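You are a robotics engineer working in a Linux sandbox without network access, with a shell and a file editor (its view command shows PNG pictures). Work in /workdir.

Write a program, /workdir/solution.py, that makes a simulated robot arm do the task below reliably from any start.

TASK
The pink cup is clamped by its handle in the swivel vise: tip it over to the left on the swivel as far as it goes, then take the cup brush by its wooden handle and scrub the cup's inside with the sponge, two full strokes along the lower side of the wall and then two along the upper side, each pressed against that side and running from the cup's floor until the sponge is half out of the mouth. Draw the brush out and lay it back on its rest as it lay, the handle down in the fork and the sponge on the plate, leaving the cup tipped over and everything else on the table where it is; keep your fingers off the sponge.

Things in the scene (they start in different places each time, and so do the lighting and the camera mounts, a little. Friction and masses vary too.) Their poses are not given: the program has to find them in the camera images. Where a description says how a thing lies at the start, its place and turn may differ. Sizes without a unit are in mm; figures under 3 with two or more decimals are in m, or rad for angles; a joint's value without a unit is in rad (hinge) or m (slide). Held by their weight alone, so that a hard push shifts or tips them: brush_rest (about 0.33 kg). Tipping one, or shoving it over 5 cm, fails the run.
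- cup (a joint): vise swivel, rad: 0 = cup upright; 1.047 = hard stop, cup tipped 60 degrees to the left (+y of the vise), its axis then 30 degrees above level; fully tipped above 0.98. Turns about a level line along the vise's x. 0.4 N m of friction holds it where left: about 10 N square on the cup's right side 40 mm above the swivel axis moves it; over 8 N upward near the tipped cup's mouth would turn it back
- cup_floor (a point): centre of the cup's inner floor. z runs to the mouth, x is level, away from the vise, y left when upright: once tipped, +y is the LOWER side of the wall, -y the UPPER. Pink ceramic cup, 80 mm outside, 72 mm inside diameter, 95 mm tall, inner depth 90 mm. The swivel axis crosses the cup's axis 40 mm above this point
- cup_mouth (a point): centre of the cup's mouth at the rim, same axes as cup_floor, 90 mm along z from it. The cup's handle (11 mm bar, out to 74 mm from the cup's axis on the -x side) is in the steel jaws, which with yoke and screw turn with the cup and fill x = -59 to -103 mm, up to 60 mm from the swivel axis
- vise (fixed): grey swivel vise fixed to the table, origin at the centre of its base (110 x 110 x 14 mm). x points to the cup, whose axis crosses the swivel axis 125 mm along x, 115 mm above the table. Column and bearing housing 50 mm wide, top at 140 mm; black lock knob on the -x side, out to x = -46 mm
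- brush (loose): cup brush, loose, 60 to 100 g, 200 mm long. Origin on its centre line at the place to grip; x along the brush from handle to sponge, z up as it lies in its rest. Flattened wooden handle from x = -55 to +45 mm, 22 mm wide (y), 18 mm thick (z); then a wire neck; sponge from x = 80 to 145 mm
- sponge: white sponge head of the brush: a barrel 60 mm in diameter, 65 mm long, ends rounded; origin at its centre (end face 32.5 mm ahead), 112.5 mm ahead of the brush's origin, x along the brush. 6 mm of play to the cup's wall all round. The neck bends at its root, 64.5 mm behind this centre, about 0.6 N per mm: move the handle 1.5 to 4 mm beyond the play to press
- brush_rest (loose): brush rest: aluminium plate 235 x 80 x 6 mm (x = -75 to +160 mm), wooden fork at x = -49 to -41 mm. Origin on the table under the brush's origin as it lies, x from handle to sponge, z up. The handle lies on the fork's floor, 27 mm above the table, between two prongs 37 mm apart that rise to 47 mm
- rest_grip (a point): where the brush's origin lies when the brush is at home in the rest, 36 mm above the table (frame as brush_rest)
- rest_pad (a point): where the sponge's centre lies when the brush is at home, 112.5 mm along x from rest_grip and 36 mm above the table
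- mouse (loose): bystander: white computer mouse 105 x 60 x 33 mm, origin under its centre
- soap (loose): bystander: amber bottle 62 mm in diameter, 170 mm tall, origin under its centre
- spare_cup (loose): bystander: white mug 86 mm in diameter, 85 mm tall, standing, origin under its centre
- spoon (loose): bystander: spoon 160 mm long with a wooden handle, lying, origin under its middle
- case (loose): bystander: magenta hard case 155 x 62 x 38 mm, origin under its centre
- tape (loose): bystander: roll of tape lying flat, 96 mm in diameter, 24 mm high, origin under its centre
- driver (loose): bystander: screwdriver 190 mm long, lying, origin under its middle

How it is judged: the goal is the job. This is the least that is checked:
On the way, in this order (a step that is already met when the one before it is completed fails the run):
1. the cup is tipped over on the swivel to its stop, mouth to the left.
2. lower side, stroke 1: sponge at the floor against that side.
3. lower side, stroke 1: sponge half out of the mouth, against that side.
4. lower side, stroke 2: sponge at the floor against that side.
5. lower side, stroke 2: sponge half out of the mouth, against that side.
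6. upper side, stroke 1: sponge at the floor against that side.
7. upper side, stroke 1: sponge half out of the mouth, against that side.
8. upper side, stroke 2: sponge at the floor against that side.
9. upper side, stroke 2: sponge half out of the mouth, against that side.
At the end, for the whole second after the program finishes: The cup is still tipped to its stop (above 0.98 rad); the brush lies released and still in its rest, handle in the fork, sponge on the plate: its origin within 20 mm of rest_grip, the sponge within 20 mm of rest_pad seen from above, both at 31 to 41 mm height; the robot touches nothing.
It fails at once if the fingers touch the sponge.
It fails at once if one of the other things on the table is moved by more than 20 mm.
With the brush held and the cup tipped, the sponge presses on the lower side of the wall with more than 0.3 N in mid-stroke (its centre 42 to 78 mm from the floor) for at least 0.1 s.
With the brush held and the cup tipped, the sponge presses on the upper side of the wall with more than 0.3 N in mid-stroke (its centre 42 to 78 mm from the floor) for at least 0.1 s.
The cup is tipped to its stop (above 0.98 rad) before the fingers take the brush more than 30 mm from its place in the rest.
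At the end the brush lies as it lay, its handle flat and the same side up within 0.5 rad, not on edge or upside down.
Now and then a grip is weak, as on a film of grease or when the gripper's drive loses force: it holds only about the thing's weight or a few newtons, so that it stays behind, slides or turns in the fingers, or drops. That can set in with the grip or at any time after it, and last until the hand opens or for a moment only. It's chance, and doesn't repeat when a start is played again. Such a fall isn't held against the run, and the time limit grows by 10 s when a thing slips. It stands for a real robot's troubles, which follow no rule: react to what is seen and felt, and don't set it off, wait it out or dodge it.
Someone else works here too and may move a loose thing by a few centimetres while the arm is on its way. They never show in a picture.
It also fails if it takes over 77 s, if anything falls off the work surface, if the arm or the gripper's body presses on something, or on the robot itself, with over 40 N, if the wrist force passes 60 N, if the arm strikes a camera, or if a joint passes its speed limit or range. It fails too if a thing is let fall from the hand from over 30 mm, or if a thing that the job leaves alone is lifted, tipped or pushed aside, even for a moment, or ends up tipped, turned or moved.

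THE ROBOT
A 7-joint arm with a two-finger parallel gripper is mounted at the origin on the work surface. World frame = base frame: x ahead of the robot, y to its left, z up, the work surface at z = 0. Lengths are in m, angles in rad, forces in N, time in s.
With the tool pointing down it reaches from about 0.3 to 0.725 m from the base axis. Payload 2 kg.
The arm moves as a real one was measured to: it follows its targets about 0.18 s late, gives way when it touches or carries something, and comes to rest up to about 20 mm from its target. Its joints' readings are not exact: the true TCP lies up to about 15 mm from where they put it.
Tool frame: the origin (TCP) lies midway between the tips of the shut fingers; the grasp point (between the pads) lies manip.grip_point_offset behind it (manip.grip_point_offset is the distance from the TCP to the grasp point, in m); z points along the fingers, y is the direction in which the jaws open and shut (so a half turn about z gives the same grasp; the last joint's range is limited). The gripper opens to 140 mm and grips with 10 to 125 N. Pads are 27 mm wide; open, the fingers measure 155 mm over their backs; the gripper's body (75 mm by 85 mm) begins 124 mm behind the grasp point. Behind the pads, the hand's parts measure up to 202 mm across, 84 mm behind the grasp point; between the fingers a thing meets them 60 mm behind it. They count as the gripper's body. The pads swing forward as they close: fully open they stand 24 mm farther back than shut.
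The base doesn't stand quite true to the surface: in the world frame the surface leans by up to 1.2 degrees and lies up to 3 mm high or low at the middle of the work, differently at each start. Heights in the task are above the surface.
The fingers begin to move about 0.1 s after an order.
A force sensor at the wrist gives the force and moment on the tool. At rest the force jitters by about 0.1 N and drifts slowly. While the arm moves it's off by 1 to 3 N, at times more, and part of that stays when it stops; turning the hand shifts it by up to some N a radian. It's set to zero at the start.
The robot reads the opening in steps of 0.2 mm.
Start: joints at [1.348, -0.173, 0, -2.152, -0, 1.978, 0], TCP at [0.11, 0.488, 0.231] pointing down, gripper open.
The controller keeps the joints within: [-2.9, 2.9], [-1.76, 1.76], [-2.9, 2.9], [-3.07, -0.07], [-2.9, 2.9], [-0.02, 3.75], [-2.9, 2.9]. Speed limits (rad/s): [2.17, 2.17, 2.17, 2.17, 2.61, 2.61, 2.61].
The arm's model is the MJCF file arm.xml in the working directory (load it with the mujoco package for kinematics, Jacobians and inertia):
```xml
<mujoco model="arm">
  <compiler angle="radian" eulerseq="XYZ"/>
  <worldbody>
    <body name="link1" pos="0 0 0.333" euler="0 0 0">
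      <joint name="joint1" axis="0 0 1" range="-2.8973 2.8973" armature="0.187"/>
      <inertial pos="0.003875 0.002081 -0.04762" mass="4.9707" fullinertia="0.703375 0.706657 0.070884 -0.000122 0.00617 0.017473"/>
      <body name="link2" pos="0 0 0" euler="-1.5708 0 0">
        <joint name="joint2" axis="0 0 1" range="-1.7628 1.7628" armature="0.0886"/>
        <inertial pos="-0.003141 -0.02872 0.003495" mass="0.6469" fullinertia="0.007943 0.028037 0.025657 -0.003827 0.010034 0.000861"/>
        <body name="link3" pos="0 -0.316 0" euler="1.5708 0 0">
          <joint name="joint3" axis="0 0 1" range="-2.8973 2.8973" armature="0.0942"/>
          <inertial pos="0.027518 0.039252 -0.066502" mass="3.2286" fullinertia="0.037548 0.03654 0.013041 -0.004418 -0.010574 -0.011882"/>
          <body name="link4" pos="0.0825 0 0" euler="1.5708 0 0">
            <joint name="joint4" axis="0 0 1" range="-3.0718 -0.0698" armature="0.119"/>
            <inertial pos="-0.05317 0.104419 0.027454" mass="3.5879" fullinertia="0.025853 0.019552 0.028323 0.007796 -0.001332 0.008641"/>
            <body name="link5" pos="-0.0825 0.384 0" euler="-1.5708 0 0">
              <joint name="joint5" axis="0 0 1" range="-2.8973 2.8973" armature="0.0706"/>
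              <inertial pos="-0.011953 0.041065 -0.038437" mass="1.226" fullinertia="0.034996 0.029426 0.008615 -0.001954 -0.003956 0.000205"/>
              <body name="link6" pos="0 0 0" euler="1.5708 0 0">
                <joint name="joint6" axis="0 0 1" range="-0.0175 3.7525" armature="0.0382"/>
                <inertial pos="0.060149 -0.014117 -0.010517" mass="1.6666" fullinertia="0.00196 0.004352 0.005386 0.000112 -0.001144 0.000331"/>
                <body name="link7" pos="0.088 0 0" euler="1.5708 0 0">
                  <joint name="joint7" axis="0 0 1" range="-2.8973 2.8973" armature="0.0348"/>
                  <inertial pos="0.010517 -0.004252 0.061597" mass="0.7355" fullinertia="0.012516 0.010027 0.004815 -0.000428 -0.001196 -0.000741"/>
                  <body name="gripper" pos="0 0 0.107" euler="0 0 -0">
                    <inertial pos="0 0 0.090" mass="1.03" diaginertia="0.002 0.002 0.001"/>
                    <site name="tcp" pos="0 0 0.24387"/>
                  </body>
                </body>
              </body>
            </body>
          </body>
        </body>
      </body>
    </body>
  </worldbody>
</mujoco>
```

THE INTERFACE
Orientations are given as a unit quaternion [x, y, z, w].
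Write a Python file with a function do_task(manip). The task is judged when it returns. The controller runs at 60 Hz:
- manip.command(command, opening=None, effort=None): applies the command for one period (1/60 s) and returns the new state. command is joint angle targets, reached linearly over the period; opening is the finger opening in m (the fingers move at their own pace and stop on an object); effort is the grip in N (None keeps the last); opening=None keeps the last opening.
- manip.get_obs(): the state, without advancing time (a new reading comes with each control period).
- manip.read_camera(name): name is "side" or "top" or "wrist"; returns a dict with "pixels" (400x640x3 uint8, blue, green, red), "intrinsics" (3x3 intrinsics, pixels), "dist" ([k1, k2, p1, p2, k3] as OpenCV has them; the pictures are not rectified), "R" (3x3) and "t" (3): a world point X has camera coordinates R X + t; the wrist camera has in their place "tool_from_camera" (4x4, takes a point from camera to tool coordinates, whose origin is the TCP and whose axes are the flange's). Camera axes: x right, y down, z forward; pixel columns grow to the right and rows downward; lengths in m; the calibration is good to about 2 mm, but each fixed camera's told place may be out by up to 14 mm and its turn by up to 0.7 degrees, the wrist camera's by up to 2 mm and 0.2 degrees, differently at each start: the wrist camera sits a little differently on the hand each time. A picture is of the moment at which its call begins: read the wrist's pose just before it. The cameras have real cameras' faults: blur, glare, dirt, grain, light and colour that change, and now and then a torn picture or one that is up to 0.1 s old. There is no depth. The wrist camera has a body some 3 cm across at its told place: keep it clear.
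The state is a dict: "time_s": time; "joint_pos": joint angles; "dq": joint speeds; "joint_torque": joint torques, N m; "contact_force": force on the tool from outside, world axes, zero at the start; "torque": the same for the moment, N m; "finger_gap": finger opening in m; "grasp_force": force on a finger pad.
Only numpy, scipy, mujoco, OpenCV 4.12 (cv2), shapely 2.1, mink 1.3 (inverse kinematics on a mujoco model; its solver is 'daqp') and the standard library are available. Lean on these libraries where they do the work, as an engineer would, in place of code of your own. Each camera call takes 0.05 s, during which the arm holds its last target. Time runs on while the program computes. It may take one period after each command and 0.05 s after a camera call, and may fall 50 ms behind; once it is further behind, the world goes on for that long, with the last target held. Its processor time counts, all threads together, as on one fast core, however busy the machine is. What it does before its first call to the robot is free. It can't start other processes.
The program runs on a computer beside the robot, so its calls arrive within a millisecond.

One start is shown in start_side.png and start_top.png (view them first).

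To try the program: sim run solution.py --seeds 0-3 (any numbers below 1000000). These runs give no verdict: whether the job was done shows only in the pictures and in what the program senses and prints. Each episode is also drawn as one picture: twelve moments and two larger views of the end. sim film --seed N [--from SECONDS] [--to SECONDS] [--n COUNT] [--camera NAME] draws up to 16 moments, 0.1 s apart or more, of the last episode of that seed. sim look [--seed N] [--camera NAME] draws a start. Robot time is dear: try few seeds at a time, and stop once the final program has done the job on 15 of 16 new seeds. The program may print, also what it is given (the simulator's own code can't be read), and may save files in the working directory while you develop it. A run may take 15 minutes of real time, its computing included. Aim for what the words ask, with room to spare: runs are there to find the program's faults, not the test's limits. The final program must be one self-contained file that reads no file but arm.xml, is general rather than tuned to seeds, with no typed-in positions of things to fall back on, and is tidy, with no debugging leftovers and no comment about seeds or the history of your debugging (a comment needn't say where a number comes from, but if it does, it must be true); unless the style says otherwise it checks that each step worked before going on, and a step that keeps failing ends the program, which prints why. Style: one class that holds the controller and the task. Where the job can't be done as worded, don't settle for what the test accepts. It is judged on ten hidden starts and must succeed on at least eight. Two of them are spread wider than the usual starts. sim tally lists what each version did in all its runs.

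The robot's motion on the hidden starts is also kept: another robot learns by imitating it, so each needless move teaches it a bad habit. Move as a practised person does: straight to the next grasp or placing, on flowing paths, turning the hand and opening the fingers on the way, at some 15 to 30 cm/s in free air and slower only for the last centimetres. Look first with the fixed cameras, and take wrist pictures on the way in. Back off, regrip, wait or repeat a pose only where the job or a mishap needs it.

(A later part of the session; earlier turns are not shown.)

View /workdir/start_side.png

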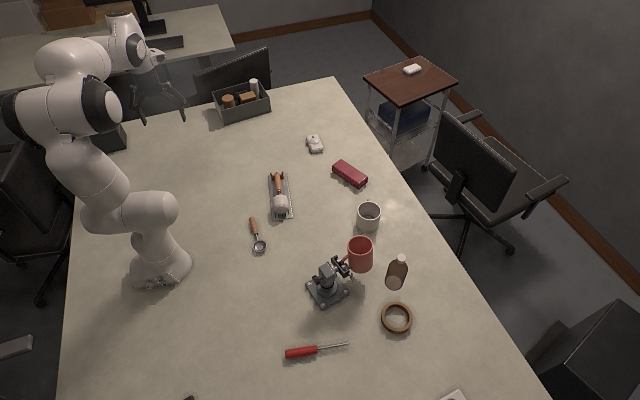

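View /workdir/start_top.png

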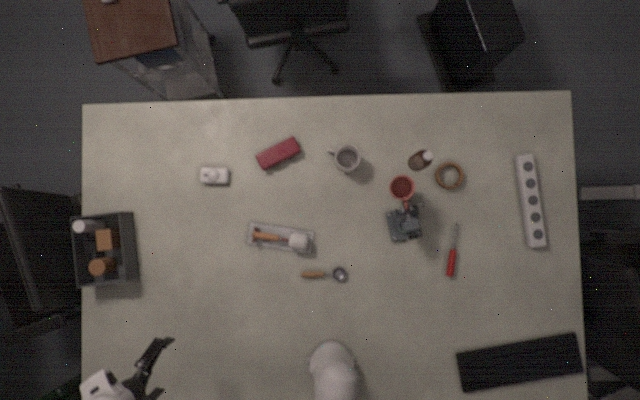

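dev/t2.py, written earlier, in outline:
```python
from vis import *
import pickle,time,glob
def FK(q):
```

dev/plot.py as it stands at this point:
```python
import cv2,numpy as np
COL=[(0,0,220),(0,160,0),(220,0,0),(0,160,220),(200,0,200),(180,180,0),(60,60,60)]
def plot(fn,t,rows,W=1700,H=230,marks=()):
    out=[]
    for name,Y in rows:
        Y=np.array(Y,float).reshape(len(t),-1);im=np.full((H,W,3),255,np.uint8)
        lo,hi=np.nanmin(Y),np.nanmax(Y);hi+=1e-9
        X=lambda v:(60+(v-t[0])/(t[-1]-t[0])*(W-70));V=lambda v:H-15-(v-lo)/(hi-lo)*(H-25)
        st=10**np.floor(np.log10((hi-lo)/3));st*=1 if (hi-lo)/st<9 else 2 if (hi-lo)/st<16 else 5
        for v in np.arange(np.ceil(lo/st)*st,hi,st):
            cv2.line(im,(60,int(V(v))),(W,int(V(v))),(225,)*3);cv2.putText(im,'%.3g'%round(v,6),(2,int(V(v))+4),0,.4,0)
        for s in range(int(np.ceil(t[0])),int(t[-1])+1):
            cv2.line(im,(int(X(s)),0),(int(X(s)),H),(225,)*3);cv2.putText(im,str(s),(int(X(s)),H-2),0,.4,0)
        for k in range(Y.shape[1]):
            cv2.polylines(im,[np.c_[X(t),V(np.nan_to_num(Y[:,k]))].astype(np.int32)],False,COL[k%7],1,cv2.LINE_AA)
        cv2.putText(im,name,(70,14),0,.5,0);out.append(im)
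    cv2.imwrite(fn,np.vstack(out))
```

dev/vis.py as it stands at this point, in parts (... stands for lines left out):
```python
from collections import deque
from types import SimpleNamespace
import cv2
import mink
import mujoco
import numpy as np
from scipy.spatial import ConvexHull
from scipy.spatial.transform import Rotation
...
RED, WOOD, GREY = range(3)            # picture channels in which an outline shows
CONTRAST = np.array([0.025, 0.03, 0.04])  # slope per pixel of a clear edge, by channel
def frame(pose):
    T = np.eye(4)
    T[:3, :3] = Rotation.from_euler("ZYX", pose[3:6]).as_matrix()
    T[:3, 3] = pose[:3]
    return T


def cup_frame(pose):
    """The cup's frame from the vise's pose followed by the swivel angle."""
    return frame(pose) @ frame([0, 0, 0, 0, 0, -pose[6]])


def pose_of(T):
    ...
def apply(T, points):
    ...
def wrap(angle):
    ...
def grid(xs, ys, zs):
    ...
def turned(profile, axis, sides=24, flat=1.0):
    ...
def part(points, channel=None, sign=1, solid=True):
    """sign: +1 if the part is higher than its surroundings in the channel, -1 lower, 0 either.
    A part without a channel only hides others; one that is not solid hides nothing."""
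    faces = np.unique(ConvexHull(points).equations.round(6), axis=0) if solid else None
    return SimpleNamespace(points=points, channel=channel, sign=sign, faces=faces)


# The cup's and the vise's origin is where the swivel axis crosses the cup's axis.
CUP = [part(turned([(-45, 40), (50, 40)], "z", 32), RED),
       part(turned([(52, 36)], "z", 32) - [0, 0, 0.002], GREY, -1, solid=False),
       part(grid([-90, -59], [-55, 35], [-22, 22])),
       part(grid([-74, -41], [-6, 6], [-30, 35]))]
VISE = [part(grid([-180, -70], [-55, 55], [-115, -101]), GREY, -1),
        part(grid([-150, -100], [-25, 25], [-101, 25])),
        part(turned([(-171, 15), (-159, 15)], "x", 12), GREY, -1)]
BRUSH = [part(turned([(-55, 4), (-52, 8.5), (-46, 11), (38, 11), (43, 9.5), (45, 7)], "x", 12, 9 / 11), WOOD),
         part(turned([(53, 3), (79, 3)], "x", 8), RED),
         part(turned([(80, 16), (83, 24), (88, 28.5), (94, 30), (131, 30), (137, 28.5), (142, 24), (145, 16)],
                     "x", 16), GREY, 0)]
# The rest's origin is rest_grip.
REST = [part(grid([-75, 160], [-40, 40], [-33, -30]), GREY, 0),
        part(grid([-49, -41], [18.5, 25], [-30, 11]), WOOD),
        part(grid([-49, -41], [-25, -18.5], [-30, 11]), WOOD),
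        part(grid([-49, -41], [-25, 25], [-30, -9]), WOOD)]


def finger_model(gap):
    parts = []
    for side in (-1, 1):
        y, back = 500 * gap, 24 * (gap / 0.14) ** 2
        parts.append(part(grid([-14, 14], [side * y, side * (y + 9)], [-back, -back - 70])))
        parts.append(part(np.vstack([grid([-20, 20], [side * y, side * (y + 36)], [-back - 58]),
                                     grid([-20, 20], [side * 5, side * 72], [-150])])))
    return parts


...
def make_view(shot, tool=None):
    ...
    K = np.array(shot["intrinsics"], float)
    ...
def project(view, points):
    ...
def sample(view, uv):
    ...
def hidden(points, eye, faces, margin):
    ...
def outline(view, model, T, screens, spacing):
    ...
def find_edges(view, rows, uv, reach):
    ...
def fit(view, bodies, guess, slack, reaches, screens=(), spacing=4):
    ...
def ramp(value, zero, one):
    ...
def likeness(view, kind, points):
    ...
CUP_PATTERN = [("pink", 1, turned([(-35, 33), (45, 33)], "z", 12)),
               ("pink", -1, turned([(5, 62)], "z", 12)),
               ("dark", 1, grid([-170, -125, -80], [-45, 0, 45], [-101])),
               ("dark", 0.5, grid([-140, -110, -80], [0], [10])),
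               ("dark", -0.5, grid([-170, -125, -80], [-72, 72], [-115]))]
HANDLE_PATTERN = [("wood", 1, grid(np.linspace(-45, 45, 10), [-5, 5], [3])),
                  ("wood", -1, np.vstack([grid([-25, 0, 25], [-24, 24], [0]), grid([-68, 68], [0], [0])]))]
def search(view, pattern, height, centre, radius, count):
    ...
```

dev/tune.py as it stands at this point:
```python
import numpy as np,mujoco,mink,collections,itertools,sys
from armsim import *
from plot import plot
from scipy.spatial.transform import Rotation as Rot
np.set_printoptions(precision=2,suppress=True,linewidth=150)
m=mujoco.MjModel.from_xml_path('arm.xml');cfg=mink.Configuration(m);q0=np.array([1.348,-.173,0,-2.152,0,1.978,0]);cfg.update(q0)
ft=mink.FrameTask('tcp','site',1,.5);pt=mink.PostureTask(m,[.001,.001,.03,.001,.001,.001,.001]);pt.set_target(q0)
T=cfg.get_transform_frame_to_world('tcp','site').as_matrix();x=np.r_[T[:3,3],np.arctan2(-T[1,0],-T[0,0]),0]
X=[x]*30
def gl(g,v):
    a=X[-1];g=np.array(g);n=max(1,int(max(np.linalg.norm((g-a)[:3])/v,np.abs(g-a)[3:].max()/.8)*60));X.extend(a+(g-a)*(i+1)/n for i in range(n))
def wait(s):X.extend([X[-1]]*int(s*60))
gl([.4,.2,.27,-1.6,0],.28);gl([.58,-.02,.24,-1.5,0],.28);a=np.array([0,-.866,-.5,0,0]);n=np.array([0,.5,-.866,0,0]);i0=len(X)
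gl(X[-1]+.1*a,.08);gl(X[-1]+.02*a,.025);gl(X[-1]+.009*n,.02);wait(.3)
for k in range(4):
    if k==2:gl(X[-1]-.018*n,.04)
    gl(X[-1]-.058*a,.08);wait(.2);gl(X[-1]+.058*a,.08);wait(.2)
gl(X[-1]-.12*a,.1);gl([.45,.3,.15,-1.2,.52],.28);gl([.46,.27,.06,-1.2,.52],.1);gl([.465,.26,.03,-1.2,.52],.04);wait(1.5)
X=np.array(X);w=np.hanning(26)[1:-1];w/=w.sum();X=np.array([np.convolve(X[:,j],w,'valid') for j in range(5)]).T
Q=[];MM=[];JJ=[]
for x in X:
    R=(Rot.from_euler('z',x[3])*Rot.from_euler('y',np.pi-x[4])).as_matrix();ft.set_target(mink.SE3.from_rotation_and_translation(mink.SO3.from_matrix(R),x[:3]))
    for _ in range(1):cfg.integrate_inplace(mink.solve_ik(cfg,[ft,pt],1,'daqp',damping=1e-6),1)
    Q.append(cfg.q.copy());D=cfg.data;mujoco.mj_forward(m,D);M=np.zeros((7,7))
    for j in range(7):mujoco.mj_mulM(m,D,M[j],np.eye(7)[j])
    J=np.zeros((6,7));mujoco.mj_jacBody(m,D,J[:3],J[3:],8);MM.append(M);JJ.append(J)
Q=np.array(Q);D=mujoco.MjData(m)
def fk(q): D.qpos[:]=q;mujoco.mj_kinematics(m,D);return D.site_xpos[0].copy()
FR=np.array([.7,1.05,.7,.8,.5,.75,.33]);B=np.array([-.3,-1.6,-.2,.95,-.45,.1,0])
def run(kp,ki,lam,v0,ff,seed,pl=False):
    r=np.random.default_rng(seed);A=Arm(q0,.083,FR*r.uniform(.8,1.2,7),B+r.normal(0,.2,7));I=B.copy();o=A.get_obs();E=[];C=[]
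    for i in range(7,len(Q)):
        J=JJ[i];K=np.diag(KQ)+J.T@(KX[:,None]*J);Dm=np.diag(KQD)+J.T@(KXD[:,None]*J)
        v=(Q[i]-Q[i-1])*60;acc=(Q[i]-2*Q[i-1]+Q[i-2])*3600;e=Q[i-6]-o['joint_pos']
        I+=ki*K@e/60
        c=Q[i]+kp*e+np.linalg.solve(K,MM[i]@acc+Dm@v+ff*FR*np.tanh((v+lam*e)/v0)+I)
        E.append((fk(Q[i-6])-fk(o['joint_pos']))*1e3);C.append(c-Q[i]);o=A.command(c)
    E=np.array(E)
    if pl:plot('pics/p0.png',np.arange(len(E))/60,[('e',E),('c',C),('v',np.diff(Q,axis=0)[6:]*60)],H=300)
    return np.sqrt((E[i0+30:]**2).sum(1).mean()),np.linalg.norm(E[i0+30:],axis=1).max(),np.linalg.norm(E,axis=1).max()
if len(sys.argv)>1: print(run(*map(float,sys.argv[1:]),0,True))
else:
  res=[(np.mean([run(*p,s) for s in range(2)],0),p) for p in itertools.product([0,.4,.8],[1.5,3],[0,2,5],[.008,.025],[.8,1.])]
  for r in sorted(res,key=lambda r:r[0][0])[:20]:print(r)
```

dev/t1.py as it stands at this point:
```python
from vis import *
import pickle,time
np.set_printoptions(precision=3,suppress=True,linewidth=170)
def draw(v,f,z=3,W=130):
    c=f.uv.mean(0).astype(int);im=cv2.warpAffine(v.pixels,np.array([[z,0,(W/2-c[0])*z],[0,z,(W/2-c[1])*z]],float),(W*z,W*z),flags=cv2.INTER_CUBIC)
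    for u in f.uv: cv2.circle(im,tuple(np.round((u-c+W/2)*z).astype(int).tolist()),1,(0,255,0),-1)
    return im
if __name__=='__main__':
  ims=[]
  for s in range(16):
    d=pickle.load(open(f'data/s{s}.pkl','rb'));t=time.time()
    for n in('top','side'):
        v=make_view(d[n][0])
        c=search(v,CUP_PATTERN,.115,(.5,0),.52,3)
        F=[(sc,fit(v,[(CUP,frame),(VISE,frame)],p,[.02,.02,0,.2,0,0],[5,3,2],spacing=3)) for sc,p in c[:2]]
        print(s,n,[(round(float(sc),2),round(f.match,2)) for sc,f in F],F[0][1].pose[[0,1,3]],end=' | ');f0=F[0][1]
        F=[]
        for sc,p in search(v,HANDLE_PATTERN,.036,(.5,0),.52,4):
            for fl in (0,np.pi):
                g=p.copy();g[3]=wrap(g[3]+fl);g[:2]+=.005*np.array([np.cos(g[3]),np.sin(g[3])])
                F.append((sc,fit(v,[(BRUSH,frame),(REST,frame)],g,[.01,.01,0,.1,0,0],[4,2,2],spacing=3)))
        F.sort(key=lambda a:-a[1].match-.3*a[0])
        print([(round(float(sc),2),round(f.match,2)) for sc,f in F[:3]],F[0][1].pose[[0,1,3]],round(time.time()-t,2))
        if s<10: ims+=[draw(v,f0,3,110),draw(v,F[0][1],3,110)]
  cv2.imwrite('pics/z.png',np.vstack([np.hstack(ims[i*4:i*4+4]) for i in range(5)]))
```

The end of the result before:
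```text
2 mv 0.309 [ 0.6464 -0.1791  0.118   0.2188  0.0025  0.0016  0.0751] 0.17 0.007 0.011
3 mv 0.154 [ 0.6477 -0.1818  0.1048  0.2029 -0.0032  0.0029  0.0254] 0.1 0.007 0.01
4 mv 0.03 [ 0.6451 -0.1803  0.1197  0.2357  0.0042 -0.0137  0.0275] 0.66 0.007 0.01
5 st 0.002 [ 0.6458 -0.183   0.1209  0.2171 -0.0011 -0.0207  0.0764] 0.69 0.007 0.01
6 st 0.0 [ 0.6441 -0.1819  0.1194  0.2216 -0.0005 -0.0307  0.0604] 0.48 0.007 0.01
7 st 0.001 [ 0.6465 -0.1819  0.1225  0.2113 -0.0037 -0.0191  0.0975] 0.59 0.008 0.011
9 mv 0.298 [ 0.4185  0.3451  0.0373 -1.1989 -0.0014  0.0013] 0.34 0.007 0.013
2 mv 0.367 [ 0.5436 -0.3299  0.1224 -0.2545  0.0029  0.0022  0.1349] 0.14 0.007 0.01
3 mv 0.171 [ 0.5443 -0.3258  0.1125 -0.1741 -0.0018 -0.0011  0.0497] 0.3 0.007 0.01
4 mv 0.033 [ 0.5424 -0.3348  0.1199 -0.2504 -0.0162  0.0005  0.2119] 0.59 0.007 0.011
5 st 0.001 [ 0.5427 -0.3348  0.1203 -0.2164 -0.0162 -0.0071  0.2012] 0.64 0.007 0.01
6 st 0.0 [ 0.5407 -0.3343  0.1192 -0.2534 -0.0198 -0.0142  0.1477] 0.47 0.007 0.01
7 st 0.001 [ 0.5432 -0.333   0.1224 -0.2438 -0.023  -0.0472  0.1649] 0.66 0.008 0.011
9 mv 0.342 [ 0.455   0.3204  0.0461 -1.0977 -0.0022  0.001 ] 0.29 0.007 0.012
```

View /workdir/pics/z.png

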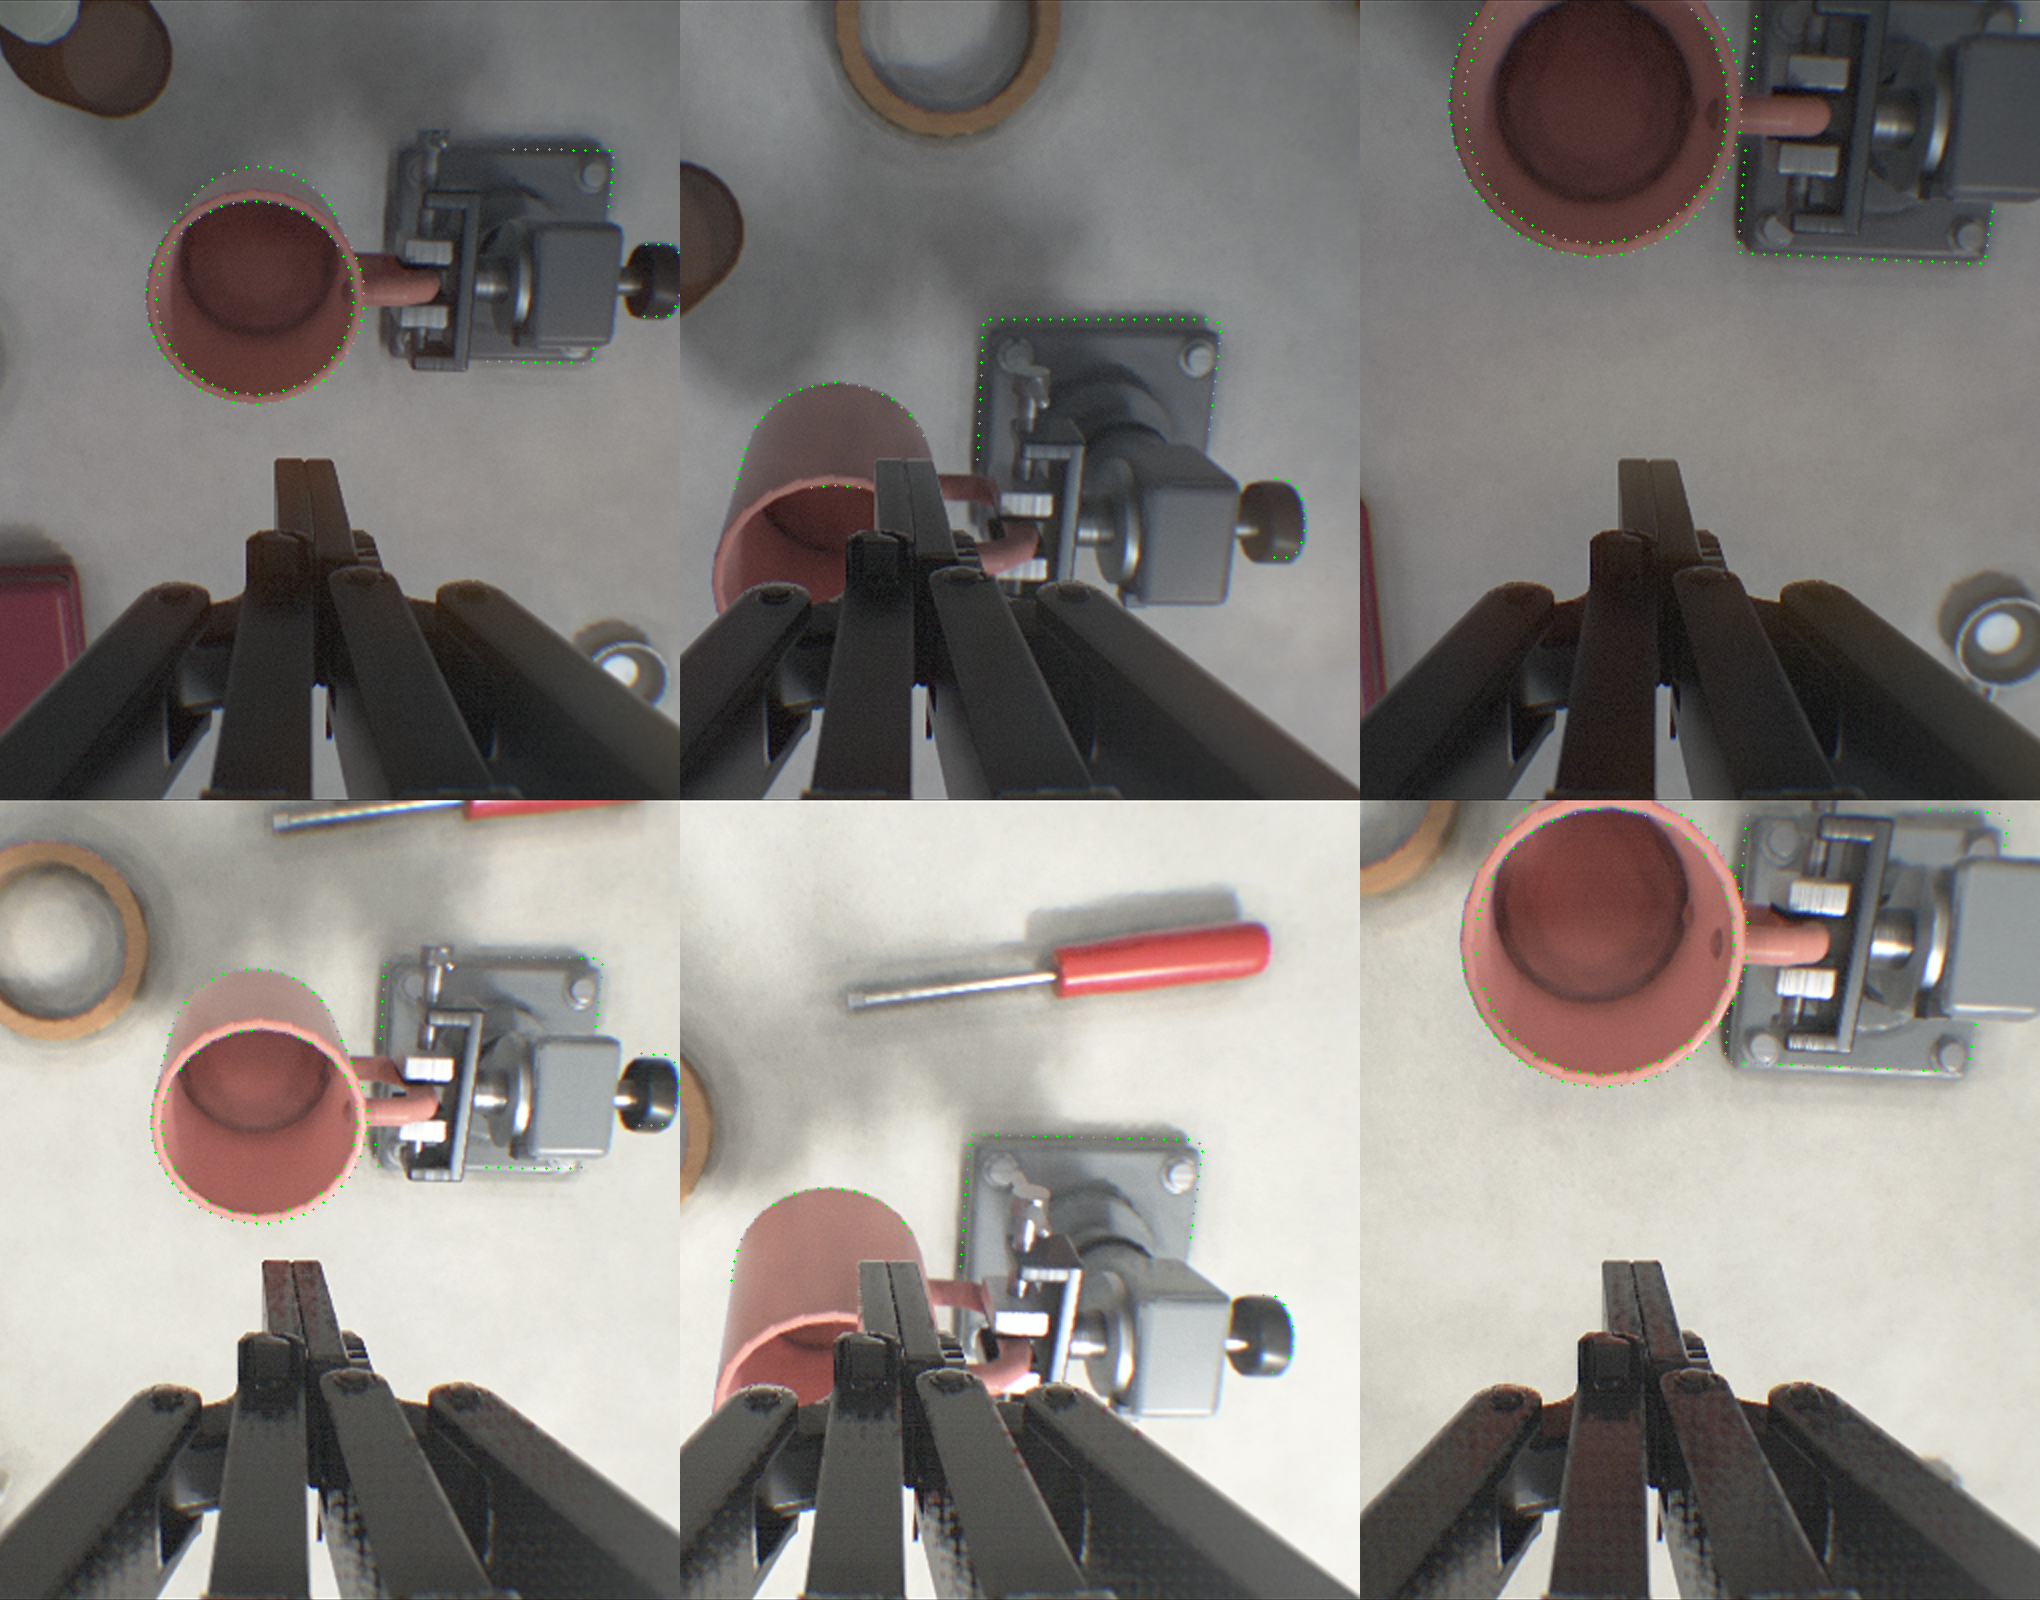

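```bash
cd /workdir; python3 - <<'E'
s=open('dev/vis.py').read()
s=s.replace("(-171, 15), (-159, 15)","(-171, 16.5), (-159, 16.5)")
open('dev/vis.py','w').write(s)
E
cat > dev/task.py <<'E'


def consensus(sightings):
    """Weighted median of (pose, weight) pairs, the later ones counting more."""
    poses = np.array([pose for pose, _ in sightings])
    weights = np.array([weight for _, weight in sightings]) * 0.75 ** np.arange(len(poses))[::-1]
    order = poses.argsort(axis=0)
    shares = (weights[order].cumsum(axis=0) - weights[order] / 2) / weights.sum()
    return np.array([np.interp(0.5, shares[:, k], poses[order[:, k], k]) for k in range(poses.shape[1])])


# ---------------------------------------------------------------- robot

DT = 1 / 60
DELAY = 6                             # periods from a command to the reading that shows it
SMOOTHING = np.hanning(26)[1:-1] / np.hanning(26).sum()
SPEED_LIMIT = np.array([2.17] * 4 + [2.61] * 3)
# The arm's own impedance law, friction and torque bias, as fitted to its logged response.
JOINT_STIFFNESS = np.diag([40.0, 30, 50, 25, 35, 25, 10])
JOINT_DAMPING = np.diag([4.0, 6, 5, 5, 3, 2, 1])
FLANGE_STIFFNESS = np.diag([400.0] * 3 + [15] * 3)
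FLANGE_DAMPING = np.diag([37.0] * 3 + [2] * 3)
FRICTION = np.array([0.7, 1.05, 0.7, 0.8, 0.5, 0.75, 0.33])
BIAS = np.array([-0.3, -1.6, -0.2, 0.95, -0.45, 0.1, 0])
# The hand's frame: origin at the TCP, x towards the wrist camera, z back along the fingers.
FLIP = np.diag([-1.0, 1, -1, 1])

FAST, NEAR, SLOW = 0.27, 0.11, 0.045  # m/s
STOP_ANGLE = 1.047
SWIVEL_HEIGHT, REST_HEIGHT = 0.115, 0.036
SPONGE = np.array([0.1125, 0, 0])
FLOOR, HALF_OUT, CLEAR = 0.0325, 0.092, 0.145  # the sponge's centre above the cup's floor
PLAY, PRESS = 0.006, 0.003
OPENING, GRIP_FORCE = 0.065, 100


class CupScrubber:
    def __init__(self, manip):
        self.manip = manip
        self.model = mujoco.MjModel.from_xml_path("arm.xml")
        self.model.jnt_range[:] += [0.06, -0.06]
        self.model.jnt_range[3, 1] = -0.75
        self.data = mujoco.MjData(self.model)
        self.config = mink.Configuration(self.model)
        self.hand_task = mink.FrameTask("tcp", "site", position_cost=1.0, orientation_cost=0.3)
        self.posture_task = mink.PostureTask(self.model, [0.001, 0.001, 0.03, 0.001, 0.001, 0.001, 0.001])
        self.limits = [mink.ConfigurationLimit(self.model),
                       mink.VelocityLimit(self.model, {f"joint{k + 1}": 0.7 * limit
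                                                       for k, limit in enumerate(SPEED_LIMIT)})]
        self.sense()
        q = np.array(self.obs["joint_pos"])
        self.config.update(q)
        self.posture_task.set_target(q)
        self.carrot = self.unwind(pose_of(self.hand))
        self.goal, self.speed = self.carrot, FAST
        self.trail = deque([self.carrot] * len(SMOOTHING), len(SMOOTHING))
        self.joints = deque([q] * (DELAY + 1), DELAY + 1)
        self.clock = self.obs["time_s"]
        self.trim = BIAS.copy()
        self.wrenches = deque([np.zeros(6)], 6)
        self.opening, self.effort = None, None
        self.bracing = None
        self.last_picture = -1.0

    # ------------------------------------------------------------ control

    def sense(self):
        self.obs = self.manip.get_obs()
        self.data.qpos[:] = self.obs["joint_pos"]
        mujoco.mj_kinematics(self.model, self.data)
        mujoco.mj_comPos(self.model, self.data)
        tool = np.eye(4)
        tool[:3, :3], tool[:3, 3] = self.data.site_xmat[0].reshape(3, 3), self.data.site_xpos[0]
        self.hand = tool @ FLIP
        self.jacobian = np.zeros((6, 7))
        mujoco.mj_jacSite(self.model, self.data, self.jacobian[:3], self.jacobian[3:], 0)
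        self.hand_speed = np.linalg.norm(self.jacobian[:3] @ self.obs["dq"])

    @property
    def wrench(self):
        return np.mean(self.wrenches, axis=0)

    @staticmethod
    def unwind(pose):
        """The pose with its yaw taken within the last joint's range."""
        inward = np.arctan2(pose[1], pose[0]) - np.pi
        return np.r_[pose[:3], inward + wrap(pose[3] - inward), pose[4:]]

    @staticmethod
    def stretch(hand):
        """Roughly how far the wrist is from the shoulder with the hand there."""
        arm = hand[:3, 3] + 0.351 * hand[:3, 2] - [0, 0, 0.333]
        along = arm @ hand[:3, 2]
        return np.hypot(along, np.linalg.norm(arm - along * hand[:3, 2]) - 0.088)

    def reachable(self, hand_at, options):
        """The first option that leaves the elbow well bent, or else the best."""
        return min(options, key=lambda option: max(self.stretch(hand_at(option)), 0.66))

    def advance(self):
        """One period of the reference: a point runs straight to the goal and the hand follows it smoothed."""
        way = self.goal - self.carrot
        twist = np.r_[way[:3], 0, 0, way[3]]
        turns = np.linalg.lstsq(self.jacobian, twist, rcond=None)[0]
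        seconds = max(np.linalg.norm(way[:3]) / self.speed, np.abs(way[3:]).max() / 0.8,
                      np.max(np.abs(turns) / SPEED_LIMIT) / 0.5)
        self.carrot = self.goal if seconds <= DT else self.carrot + way * DT / seconds
        self.trail.append(self.carrot)
        self.hand_task.set_target(mink.SE3.from_matrix(frame(SMOOTHING @ np.array(self.trail)) @ FLIP))
        velocity = mink.solve_ik(self.config, [self.hand_task, self.posture_task], DT, "daqp",
                                 damping=1e-5, limits=self.limits)
        self.config.integrate_inplace(velocity, DT)
        self.joints.append(self.config.q.copy())
        self.clock += DT

    def step(self, lead=0.0):
        """Send one command: the reference, plus what the arm's lag, friction and load take away."""
        self.sense()
        self.clock = max(self.clock, self.obs["time_s"] - 4 * DT)
        while self.clock < self.obs["time_s"] + DT / 2:
            self.advance()
        before, last, q = list(self.joints)[-3:]
        velocity, error = (q - last) / DT, self.joints[0] - self.obs["joint_pos"]
        J, inertial = np.zeros((6, 7)), np.zeros(7)
        mujoco.mj_jacBody(self.model, self.data, J[:3], J[3:], self.model.body("gripper").id)
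        mujoco.mj_makeM(self.model, self.data)
        mujoco.mj_mulM(self.model, self.data, inertial, np.clip((q - 2 * last + before) / DT ** 2, -5, 5))
        stiffness = JOINT_STIFFNESS + J.T @ FLANGE_STIFFNESS @ J
        self.trim = np.clip(self.trim + 2.0 * DT * stiffness @ error, BIAS - 5, BIAS + 5)
        torque = (inertial + (JOINT_DAMPING + J.T @ FLANGE_DAMPING @ J) @ velocity + self.trim
                  + FRICTION * np.tanh((velocity + 3 * error) / 0.008))
        if self.bracing is not None:
            torque -= 0.75 * self.jacobian[:3].T @ (self.wrench[:3] - self.bracing)
        target = q + lead * velocity + 0.4 * error + np.linalg.solve(stiffness, torque)
        self.manip.command(target, opening=self.opening, effort=self.effort)
        self.sense()
        self.wrenches.append(np.r_[self.obs["contact_force"], self.obs["torque"]])
        if np.linalg.norm(self.wrench[:3]) > 40:
            raise RuntimeError("the hand ran into something")

    def run(self, done, look=None, until=None):
        """Keep the controller going until done(). look is called five times a second.
        Returns True if until() cut it short, in which case the hand stops where it is."""
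        while not done():
            due = look is not None and self.obs["time_s"] >= self.last_picture + 0.19
            self.step(lead=0.025 if due else 0.0)
            if until is not None and until():
                self.goal = self.carrot = SMOOTHING @ np.array(self.trail)
                self.trail.extend([self.carrot] * len(SMOOTHING))
                return True
            if due:
                self.last_picture = self.obs["time_s"]
                look()
        return False

    def glide(self, target, speed, look=None, until=None, settle=0.0):
        """Head for a hand frame, or for a function that gives it as the pictures come in.
        The hand is still under way on return, so the next move blends in, unless it is given time to settle."""
        arrival = None

        def arrived():
            nonlocal arrival
            self.goal = self.unwind(pose_of(target() if callable(target) else target))
            if arrival is None and np.abs(self.goal - self.carrot).max() < 1e-6:
                arrival = self.obs["time_s"]
            return arrival is not None and self.obs["time_s"] >= arrival + settle

        self.speed = speed
        return self.run(arrived, look, until)

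    def wait(self, seconds, look=None):
        end = self.obs["time_s"] + seconds
        self.run(lambda: self.obs["time_s"] >= end, look)

    # ------------------------------------------------------------ looking

    def picture(self, name):
        self.sense()
        shot = self.manip.read_camera(name)
        view = make_view(shot, self.hand @ FLIP if name == "wrist" else None)
        view.screens = [(finger_model(self.obs["finger_gap"]), self.hand @ FLIP)]
        view.trust = 1 / (1 + (self.hand_speed / 0.05) ** 2)
        return view

    @staticmethod
    def spot_cup(view):
        found = [fit(view, CUP_IN_VISE, np.r_[pose + [0, 0, 0, turn, 0, 0], 0.1],
                     [0.02, 0.02, 0, 0.2, 0, 0, 0.15], [5, 3, 2], spacing=3)
                 for rank, (_, pose) in enumerate(search(view, CUP_PATTERN, SWIVEL_HEIGHT, *WORK_AREA, 2))
                 for turn in ((0, -0.25, 0.25) if rank == 0 else (0,))]
        return max(found, key=lambda f: f.match, default=None)

    @staticmethod
    def spot_brush(view):
        found = [fit(view, BRUSH_IN_REST, pose_of(frame(pose + [0, 0, 0, turn, 0, 0]) @ shift(0.005, 0, 0)),
                     [0.01, 0.01, 0, 0.1, 0, 0], [4, 2, 2], spacing=3)
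                 for _, pose in search(view, HANDLE_PATTERN, REST_HEIGHT, *WORK_AREA, 3) for turn in (0, np.pi)]
        return max(found, key=lambda f: f.match, default=None)

    def spot(self, what, finder, least):
        """A thing's pose from the two fixed cameras: their mean where they agree, or the clearer one's."""
        for _ in range(3):
            found = [f for f in map(finder, self.views.values()) if f is not None and f.match > least]
            if found:
                best = max(found, key=lambda f: f.match)
                near = [f.pose for f in found if np.linalg.norm(f.pose[:2] - best.pose[:2]) < 0.06]
                return np.r_[np.mean(near, axis=0)[:3], best.pose[3:]]
            self.views = {name: self.picture(name) for name in self.views}
        raise RuntimeError(f"cannot find the {what}")

    def survey(self):
        self.views = {name: self.picture(name) for name in ("top", "side")}
        self.cup = self.spot("cup", self.spot_cup, 0.45)
        self.brush = self.spot("brush", self.spot_brush, 0.3)
        self.cup_sightings, self.brush_sightings = [], []

    def look_at_cup(self):
        view = self.picture("wrist")
        guess = np.r_[self.cup[:4], 0, 0, self.cup[6]]
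        found = fit(view, CUP_IN_VISE, guess, [0.02, 0.02, 0.012, 0.08, 0.015, 0.015, 0.15], [24, 12, 5, 3], spacing=6)
        self.note("cup", view, found)
        if found.match > 0.25 and found.support > 25:
            self.cup_sightings.append((found.pose, view.trust * found.support))
            self.cup = consensus(self.cup_sightings)

    def look_at_brush(self):
        view = self.picture("wrist")
        guess = np.r_[self.brush[:4], 0, 0]
        found = fit(view, BRUSH_IN_REST, guess, [0.02, 0.02, 0.012, 0.1, 0.015, 0.015], [24, 12, 5, 3], spacing=6)
        self.note("brush", view, found)
        if found.match > 0.25 and found.support > 25:
            self.brush_sightings.append((found.pose, view.trust * found.support))
            self.brush = consensus(self.brush_sightings)

    def look_at_grip(self):
        view = self.picture("wrist")
        hand = self.hand
        found = fit(view, [(BRUSH, lambda pose: hand @ frame(pose))], pose_of(self.grip),
                    [0.01, 0.002, 0.003, 0.01, 0.1, 0], [12, 5, 3], spacing=4)
        self.note("grip", view, found)

    def note(self, *a):
        pass

    # ------------------------------------------------------------ the job

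    def pushing(self, angle, off, lean, up=0.0):
        """The hand with its shut fingers' edge at the cup's right wall, the cup at that angle."""
        edge = apply(cup_frame(np.r_[self.cup[:6], angle]), np.array([0, -0.04 - off, 0.034]))
        return frame([*(edge + [0, 0, up]), self.cup[3] - np.pi / 2, 0, lean]) @ shift(0.0135, 0, 0)

    def tip_cup(self):
        self.opening, self.effort = 0.0, 60
        lean = self.reachable(lambda a: self.pushing(0, 0.01, a, 0.06), np.arange(0, 0.41, 0.05))
        over = lambda: self.pushing(0, -0.075, lean, 0.085)
        self.glide(over, FAST)
        self.glide(lambda: self.pushing(self.cup[6], 0.009, lean, 0.06), 0.13, self.look_at_cup)
        self.glide(lambda: self.pushing(self.cup[6], 0.009, lean), 0.08, self.look_at_cup, settle=0.1)
        self.note("push")
        zero = self.bracing = self.wrench[:3]
        swivel = frame(self.cup)

        def at_stop():
            edge = apply(np.linalg.inv(swivel) @ self.hand, np.array([-0.0135, 0, 0]))
            force = swivel[:3, :3].T @ (self.wrench[:3] - zero)
            return np.cross(edge, force)[0] > 0.8

        for angle in np.arange(self.cup[6], STOP_ANGLE + 0.35, 0.07):
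            if self.glide(self.pushing(angle, 0, lean), 0.05 if angle < 0.9 else 0.025, until=at_stop):
                break
        self.note("stop")
        self.cup[6] = STOP_ANGLE
        self.cup_sightings = []
        self.glide(self.pushing(STOP_ANGLE, 0, lean, 0.045), NEAR)
        self.bracing = None
        self.opening = OPENING
        self.glide(shift(*swivel[:3, :3] @ [0, 0.07, 0.02]) @ frame(self.carrot), 0.1, self.look_at_cup)
        self.wait(0.2, self.look_at_cup)

    def take_brush(self):
        grip_with = lambda lean: frame([0, 0, 0.016, 0, lean, 0])
        over = lambda grip, up: shift(0, 0, up) @ frame(np.r_[self.brush[:5], 0]) @ np.linalg.inv(grip)
        grip = grip_with(self.reachable(lambda a: over(grip_with(a), 0.09), np.arange(0.52, 0, -0.08)))
        self.note("take")
        self.glide(lambda: over(grip, 0.13), FAST)
        self.glide(lambda: over(grip, 0.04), NEAR, self.look_at_brush)
        self.glide(lambda: over(grip, 0), SLOW, self.look_at_brush, settle=0.35)
        self.opening, self.effort = 0.0, GRIP_FORCE
        self.wait(0.8)
        self.grip = np.linalg.inv(self.hand) @ frame(self.brush)
        self.home = self.hand
        self.note("gripped")
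        self.look_at_grip()

    def in_cup(self, depth, down=0.0):
        """The hand that holds the sponge's centre at that depth, and that far towards the lower wall."""
        cup = cup_frame(np.r_[self.cup[:6], STOP_ANGLE])
        along = np.array([[0, 1, 0, 0], [0, 0, -1, down], [-1, 0, 0, depth - 0.04], [0, 0, 0, 1]])
        return cup @ along @ frame([*-SPONGE, 0, 0, self.roll]) @ np.linalg.inv(self.grip)

    def scrub(self):
        self.roll = 0
        self.glide(shift(0, 0, 0.03) @ self.home, 0.08, self.look_at_grip)
        self.glide(shift(0, 0, 0.11) @ self.home, 0.2)
        self.glide(self.in_cup(CLEAR + 0.02), FAST, self.look_at_grip)
        self.glide(self.in_cup(CLEAR), 0.08, settle=0.8)
        self.note("insert")
        zero = self.wrench
        axis = cup_frame(np.r_[self.cup[:6], STOP_ANGLE])[:3, 2]
        blocked = lambda: (self.wrench - zero)[:3] @ axis > 3
        if self.glide(self.in_cup(FLOOR + 0.01), 0.07, self.look_at_grip, until=blocked):
            raise RuntimeError("blocked")
        self.glide(self.in_cup(FLOOR - 0.012), 0.02, until=blocked)
        self.note("floor")
        floor = FLOOR + axis @ (self.hand[:3, 3] - self.in_cup(FLOOR)[:3, 3])
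        print("floor", floor)
        self.glide(self.in_cup(floor + 0.002), 0.02, settle=0.6)
        self.look_at_cup()
        for side in (1, -1):
            self.note("side")
            self.glide(self.in_cup(floor + 0.002, side * (PLAY + PRESS)), 0.015, settle=0.6)
            for _ in range(2):
                self.glide(self.in_cup(floor + 0.06, side * (PLAY + PRESS)), 0.07, settle=0.25)
                self.look_at_grip()
                self.glide(self.in_cup(floor + 0.001, side * (PLAY + PRESS)), 0.07, settle=0.25)
        self.glide(self.in_cup(floor + 0.05), 0.07)
        self.glide(self.in_cup(CLEAR + 0.02), 0.12)
        self.note("out")

    def lay_back(self):
        self.glide(shift(0, 0, 0.11) @ self.home, FAST, self.look_at_grip)
        self.glide(shift(0, 0, 0.025) @ self.home, NEAR, self.look_at_grip)
        self.glide(shift(0, 0, 0.0) @ self.home, SLOW, settle=0.5)
        self.opening = OPENING
        self.wait(0.45)
        self.glide(shift(0, 0, 0.08) @ self.home, 0.15, self.look_at_brush, settle=0.5)

    def do_job(self):
        self.survey()
        self.note("survey")
        self.tip_cup()
        self.take_brush()
        self.scrub()
        self.lay_back()


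def do_task(manip):
    try:
        CupScrubber(manip).do_job()
    except RuntimeError as problem:
        print("Stopped:", problem)
E
python3 - <<'E'
s=open('/workdir/dev/vis.py').read()
s=s.replace('''def cup_frame(pose):''','''def shift(x, y, z):
    return frame([x, y, z, 0, 0, 0])


def cup_frame(pose):''')
s=s.replace('''

def finger_model''','''CUP_IN_VISE = [(CUP, cup_frame), (VISE, frame)]
BRUSH_IN_REST = [(BRUSH, frame), (REST, frame)]
WORK_AREA = (0.5, 0.0), 0.52          # centre and half width of the table within the arm's reach


def finger_model''')
open('/workdir/dev/vis.py','w').write(s)
E
cat > dev/hook.py <<'E'

import pickle,time as _t
_LOG=dict(steps=[],pics=[],notes=[])
def _note(self,tag,view=None,found=None):
    t=self.obs['time_s']
    if found is None: _LOG['notes'].append((t,tag,{k:np.copy(getattr(self,k)) for k in('cup','brush','grip','hand') if hasattr(self,k)}));print('%.2f'%t,tag)
    else:
        _LOG['notes'].append((t,tag,dict(pose=found.pose,match=found.match,uv=getattr(found,'uv',None),pic=len(_LOG['pics'])-1)))
        print('%.2f'%t,tag,np.round(found.pose,4),'m%.2f s%d v%.2f'%(found.match,found.support,self.hand_speed))
CupScrubber.note=_note
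class _M:
    def __init__(s,m):s.m=m;s.grip_point_offset=m.grip_point_offset;s.c=None
    def get_obs(s):return s.m.get_obs()
    def command(s,q,**k):
        o=s.m.command(q,**k);_LOG['steps'].append((q,s.c.joints[0],o));return o
    def read_camera(s,n):
        o=s.m.get_obs();r=s.m.read_camera(n);_LOG['pics'].append((n,o,r));return r
def do_task(manip):
    np.set_printoptions(suppress=True,linewidth=200)
    m=_M(manip);m.c=CupScrubber(m)
    try:m.c.do_job()
    except RuntimeError as e:print('Stopped:',e)
    finally:
        k=int(_t.time()*1e6);print('LOG',k);pickle.dump(_LOG,open('data/r_%d.pkl'%k,'wb'))
E
cat > dev/go.sh <<'E'
cd /workdir; cat dev/vis.py dev/task.py dev/hook.py > dev/run.py; sim run dev/run.py --seeds $1 > dev/last.log
python3 - <<'P'
import re,os
t=open('dev/last.log').read()
for b in re.split(r'\n(?=seed \d+:)',t):
    s=re.match(r'seed (\d+):',b);k=re.search(r'LOG (\d+)',b)
    if s: open(f'data/run{s[1]}.txt','w').write(b)
    if s and k: os.rename(f'data/r_{k[1]}.pkl',f'data/run{s[1]}.pkl')
P
E
cat > dev/an.py <<'E'
import sys,pickle
from t2 import *
from plot import plot
s=sys.argv[1];L=pickle.load(open(f'data/run{s}.pkl','rb'));S=L['steps']
a,b=(float(sys.argv[2]),float(sys.argv[3])) if len(sys.argv)>2 else (0,99)
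S=[x for x in S if a<=x[2]['time_s']<=b];G=lambda n:np.array([o[n] for _,_,o in S]);t=G('time_s')
T=np.array([FK(o['joint_pos']) for _,_,o in S]);R=np.array([FK(r) for _,r,_ in S])
cup=[n[2]['cup'] for n in L['notes'] if 'cup' in n[2]][-1];C=cup_frame(np.r_[cup[:6],1.047]);V=frame(cup)[:3,:3]
sm=lambda Y:np.array([np.convolve(y,np.ones(6)/6,'same') for y in Y.T]).T
P=(T[:,:3,3]-C[:3,3])@C[:3,:3]*1e3
plot('pics/p0.png',t,[('pos cup frame',P-np.median(P,0)),('err mm cup frame',(R-T)[:,:3,3]@C[:3,:3]*1e3),('speed',np.linalg.norm(np.gradient(T[:,:3,3],t,axis=0),axis=1)),('F cup',sm(G('contact_force')@C[:3,:3])),('M vise',G('torque')@V-np.median(G('torque')@V,0)),('gap mm, grip',np.c_[G('finger_gap')*1e3,G('grasp_force')])])
E
cat > dev/pv.py <<'E'
import sys,pickle,cv2,numpy as np
s=sys.argv[1];L=pickle.load(open(f'data/run{s}.pkl','rb'));ims=[]
N=[n for n in L['notes'] if 'pic' in n[2]]
for tt in map(float,sys.argv[2:]):
    i=min(range(len(L['pics'])),key=lambda i:abs(L['pics'][i][1]['time_s']-tt));n,o,sh=L['pics'][i]
    im=cv2.undistort(sh['pixels'],np.array(sh['intrinsics']),np.array(sh['dist']))
    for k,(t,tag,d) in enumerate([x for x in N if x[2]['pic']==i]):
        if d['uv'] is not None:
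            for u in d['uv'].round().astype(int): cv2.circle(im,tuple(u.tolist()),1,[(0,255,0),(255,0,0),(0,255,255)][k%3],-1)
        cv2.putText(im,'%s %.2f'%(tag,d['match']),(5,40+20*k),0,.6,(0,255,255))
    cv2.putText(im,'%.2f'%o['time_s'],(5,20),0,.6,(0,255,255));ims.append(im)
while len(ims)%3:ims.append(ims[0]*0)
cv2.imwrite('pics/z.png',np.vstack([np.hstack(ims[i:i+3]) for i in range(0,len(ims),3)]))
E
bash dev/go.sh 0; cat dev/last.log; python3 dev/an.py 0
```

```text
seed 0: ran (39.76 s, 0.29 s of it while the program computed)
  peaks (forces smoothed over 0.04 s; joint_speed as a share of its limit): {'wrist_N': 27.84, 'joint_speed': 0.41}
  printed:
    0.05 survey
    3.55 cup [ 0.546  -0.3227  0.1102 -0.1513 -0.0049  0.0008  0.0131] m0.20 s37 v0.27
    3.77 cup [ 0.5425 -0.3309  0.113  -0.2117 -0.0072 -0.0007  0.2267] m0.25 s40 v0.20
    3.98 cup [ 0.5425 -0.3318  0.1195 -0.1679 -0.003  -0.0011  0.2155] m0.46 s56 v0.13
    4.20 cup [ 0.5422 -0.331   0.1181 -0.169  -0.0026 -0.      0.2183] m0.40 s39 v0.12
    4.42 cup [ 0.541  -0.3303  0.1133 -0.1684 -0.0011  0.0014  0.2227] m0.33 s26 v0.10
    4.63 cup [ 0.541  -0.3301  0.112  -0.1601 -0.0028  0.0007  0.2421] m0.41 s31 v0.08
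    4.85 cup [ 0.5414 -0.3282  0.1081 -0.1675 -0.0026 -0.0002  0.2669] m0.43 s31 v0.08
    5.07 cup [ 0.5412 -0.3287  0.1112 -0.1599 -0.0021 -0.0001  0.2502] m0.40 s29 v0.07
    5.23 push
    6.78 stop
    7.22 cup [ 0.5399 -0.3274  0.1112 -0.1754 -0.0112  0.0026  1.0824] m0.32 s33 v0.14
    7.43 cup [ 0.5417 -0.3319  0.1177 -0.2391 -0.0119 -0.0009  1.066 ] m0.65 s84 v0.11
    7.65 cup [ 0.542  -0.332   0.1165 -0.2342 -0.0051  0.0013  1.098 ] m0.55 s90 v0.09
    7.87 cup [ 0.5424 -0.3324  0.117  -0.2346 -0.0062  0.0011  1.1005] m0.49 s87 v0.09
    8.08 cup [ 0.5426 -0.3327  0.1174 -0.2376 -0.0079  0.0018  1.092 ] m0.51 s91 v0.09
    8.15 take
    10.37 brush [ 0.4539  0.3215  0.0279 -1.1015  0.0009  0.0035] m0.39 s41 v0.27
    10.58 brush [ 0.4569  0.3152  0.0268 -1.1047 -0.0008  0.0073] m0.43 s73 v0.18
    10.80 brush [ 0.4561  0.3168  0.0353 -1.1114 -0.0053  0.018 ] m0.46 s88 v0.11
    11.02 brush [ 0.4544  0.3175  0.0385 -1.1036 -0.0029  0.0206] m0.47 s92 v0.11
    11.23 brush [ 0.4536  0.3175  0.0407 -1.1025 -0.004   0.0188] m0.43 s89 v0.11
    11.45 brush [ 0.4528  0.3176  0.0421 -1.1002 -0.0005  0.0161] m0.42 s91 v0.08
    11.67 brush [ 0.4527  0.3176  0.0425 -1.103  -0.0001  0.0164] m0.43 s93 v0.04
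    11.88 brush [ 0.4525  0.3175  0.044  -1.1041 -0.002   0.0071] m0.42 s89 v0.05
    12.10 brush [ 0.4522  0.3175  0.0442 -1.1035 -0.004   0.0067] m0.42 s88 v0.04
    13.12 gripped
    13.12 grip [-0.0015 -0.0001  0.0159  0.0016  0.4884  0.0069] m0.56 s79 v0.00
    13.18 grip [-0.0015 -0.0001  0.0159  0.0015  0.4874  0.0069] m0.56 s79 v0.00
    13.40 grip [-0.0017 -0.0001  0.0157  0.0014  0.4869  0.0069] m0.55 s79 v0.04
    13.92 grip [-0.0016 -0.0001  0.0156  0.0032  0.4897  0.0069] m0.46 s66 v0.20
    14.13 grip [-0.0014 -0.0001  0.016   0.0029  0.4924  0.0069] m0.48 s69 v0.17
    14.35 grip [-0.0015 -0.0001  0.0159  0.0021  0.4917  0.0069] m0.39 s56 v0.28
    14.57 grip [-0.0013 -0.0001  0.0164  0.0026  0.4919  0.0069] m0.47 s67 v0.26
    14.78 grip [-0.0013 -0.0001  0.0163  0.003   0.4909  0.0069] m0.59 s84 v0.26
    15.00 grip [-0.0013 -0.      0.0156  0.0014  0.4927  0.0069] m0.62 s89 v0.27
    15.22 grip [-0.0014 -0.0001  0.0157  0.002   0.4932  0.0069] m0.61 s87 v0.26
    15.43 grip [-0.002  -0.      0.0149  0.0012  0.48    0.0069] m0.61 s89 v0.26
    15.65 grip [-0.0019 -0.      0.015   0.001   0.4805  0.0069] m0.63 s91 v0.27
    16.70 insert
    16.72 grip [-0.0018 -0.0001  0.0156  0.0016  0.4864  0.0069] m0.64 s92 v0.00
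    16.93 grip [-0.0019 -0.0001  0.0155  0.0016  0.4844  0.0069] m0.64 s92 v0.02
    17.15 grip [-0.002  -0.0001  0.0154  0.0016  0.4804  0.0069] m0.65 s93 v0.08
    17.37 grip [-0.0018 -0.0001  0.0156  0.0015  0.4881  0.0069] m0.67 s96 v0.06
    17.58 grip [-0.0019 -0.0001  0.0156  0.0021  0.4833  0.0069] m0.70 s100 v0.07
    17.80 grip [-0.002  -0.0001  0.0155  0.0023  0.478   0.0069] m0.64 s92 v0.07
    18.02 grip [-0.0019 -0.0001  0.0155  0.002   0.4802  0.0069] m0.57 s81 v0.07
    19.05 floor
    floor 0.035576465411453546
    20.10 cup [ 0.5429 -0.3318  0.122  -0.2215  0.011  -0.0209  1.0391] m0.59 s95 v0.00
    20.10 side
    22.35 grip [-0.0022 -0.0001  0.0155  0.0026  0.4465  0.0069] m0.67 s96 v0.04
    24.55 grip [-0.0021 -0.0001  0.0156  0.0029  0.4441  0.0069] m0.67 s96 v0.04
    25.65 side
    28.57 grip [-0.0019 -0.0001  0.0157  0.0027  0.5151  0.0069] m0.64 s93 v0.04
    30.77 grip [-0.002  -0.0002  0.0156  0.003   0.5197  0.0069] m0.65 s94 v0.04
    33.25 out
    33.27 grip [-0.0019 -0.0001  0.0156  0.0016  0.4831  0.0069] m0.65 s93 v0.12
    33.48 grip [-0.002  -0.0001  0.0154  0.0019  0.4857  0.0069] m0.62 s89 v0.16
    33.70 grip [-0.002  -0.0001  0.0154  0.0016  0.4881  0.0069] m0.62 s89 v0.28
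    33.92 grip [-0.0021 -0.0001  0.0154  0.0014  0.4858  0.0069] m0.61 s89 v0.26
    34.13 grip [-0.0017 -0.0001  0.0154  0.0019  0.4896  0.0069] m0.61 s88 v0.26
    34.35 grip [-0.0019 -0.0001  0.0155  0.0015  0.4906  0.0069] m0.62 s89 v0.27
    34.57 grip [-0.0016 -0.      0.0159  0.002   0.4926  0.0069] m0.62 s89 v0.27
    34.78 grip [-0.0019 -0.0001  0.0155  0.0023  0.4872  0.0069] m0.54 s77 v0.27
    35.00 grip [-0.0027 -0.      0.0152  0.0016  0.4888  0.0069] m0.42 s61 v0.27
    35.22 grip [-0.0014 -0.0001  0.016   0.003   0.4969  0.0069] m0.46 s65 v0.20
    35.43 grip [-0.0014 -0.0001  0.0159  0.0019  0.4978  0.0069] m0.47 s67 v0.11
    35.65 grip [-0.002  -0.0001  0.0153  0.0011  0.4878  0.0069] m0.45 s64 v0.11
    37.32 brush [ 0.4528  0.3178  0.0444 -1.1067 -0.0018  0.0086] m0.46 s97 v0.00
    37.53 brush [ 0.4527  0.3179  0.0442 -1.1056 -0.0029  0.0087] m0.43 s90 v0.05
    37.75 brush [ 0.4533  0.3179  0.0411 -1.1063  0.0004  0.0107] m0.45 s94 v0.16
    37.97 brush [ 0.4545  0.3174  0.0399 -1.1101 -0.0049  0.017 ] m0.50 s102 v0.14
    38.18 brush [ 0.4549  0.3173  0.0401 -1.1081 -0.0039  0.0209] m0.54 s106 v0.02
    LOG 1799221025008141
seed 0 drawn, picture: /workdir/pics/film_23_0.png
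1 run
```

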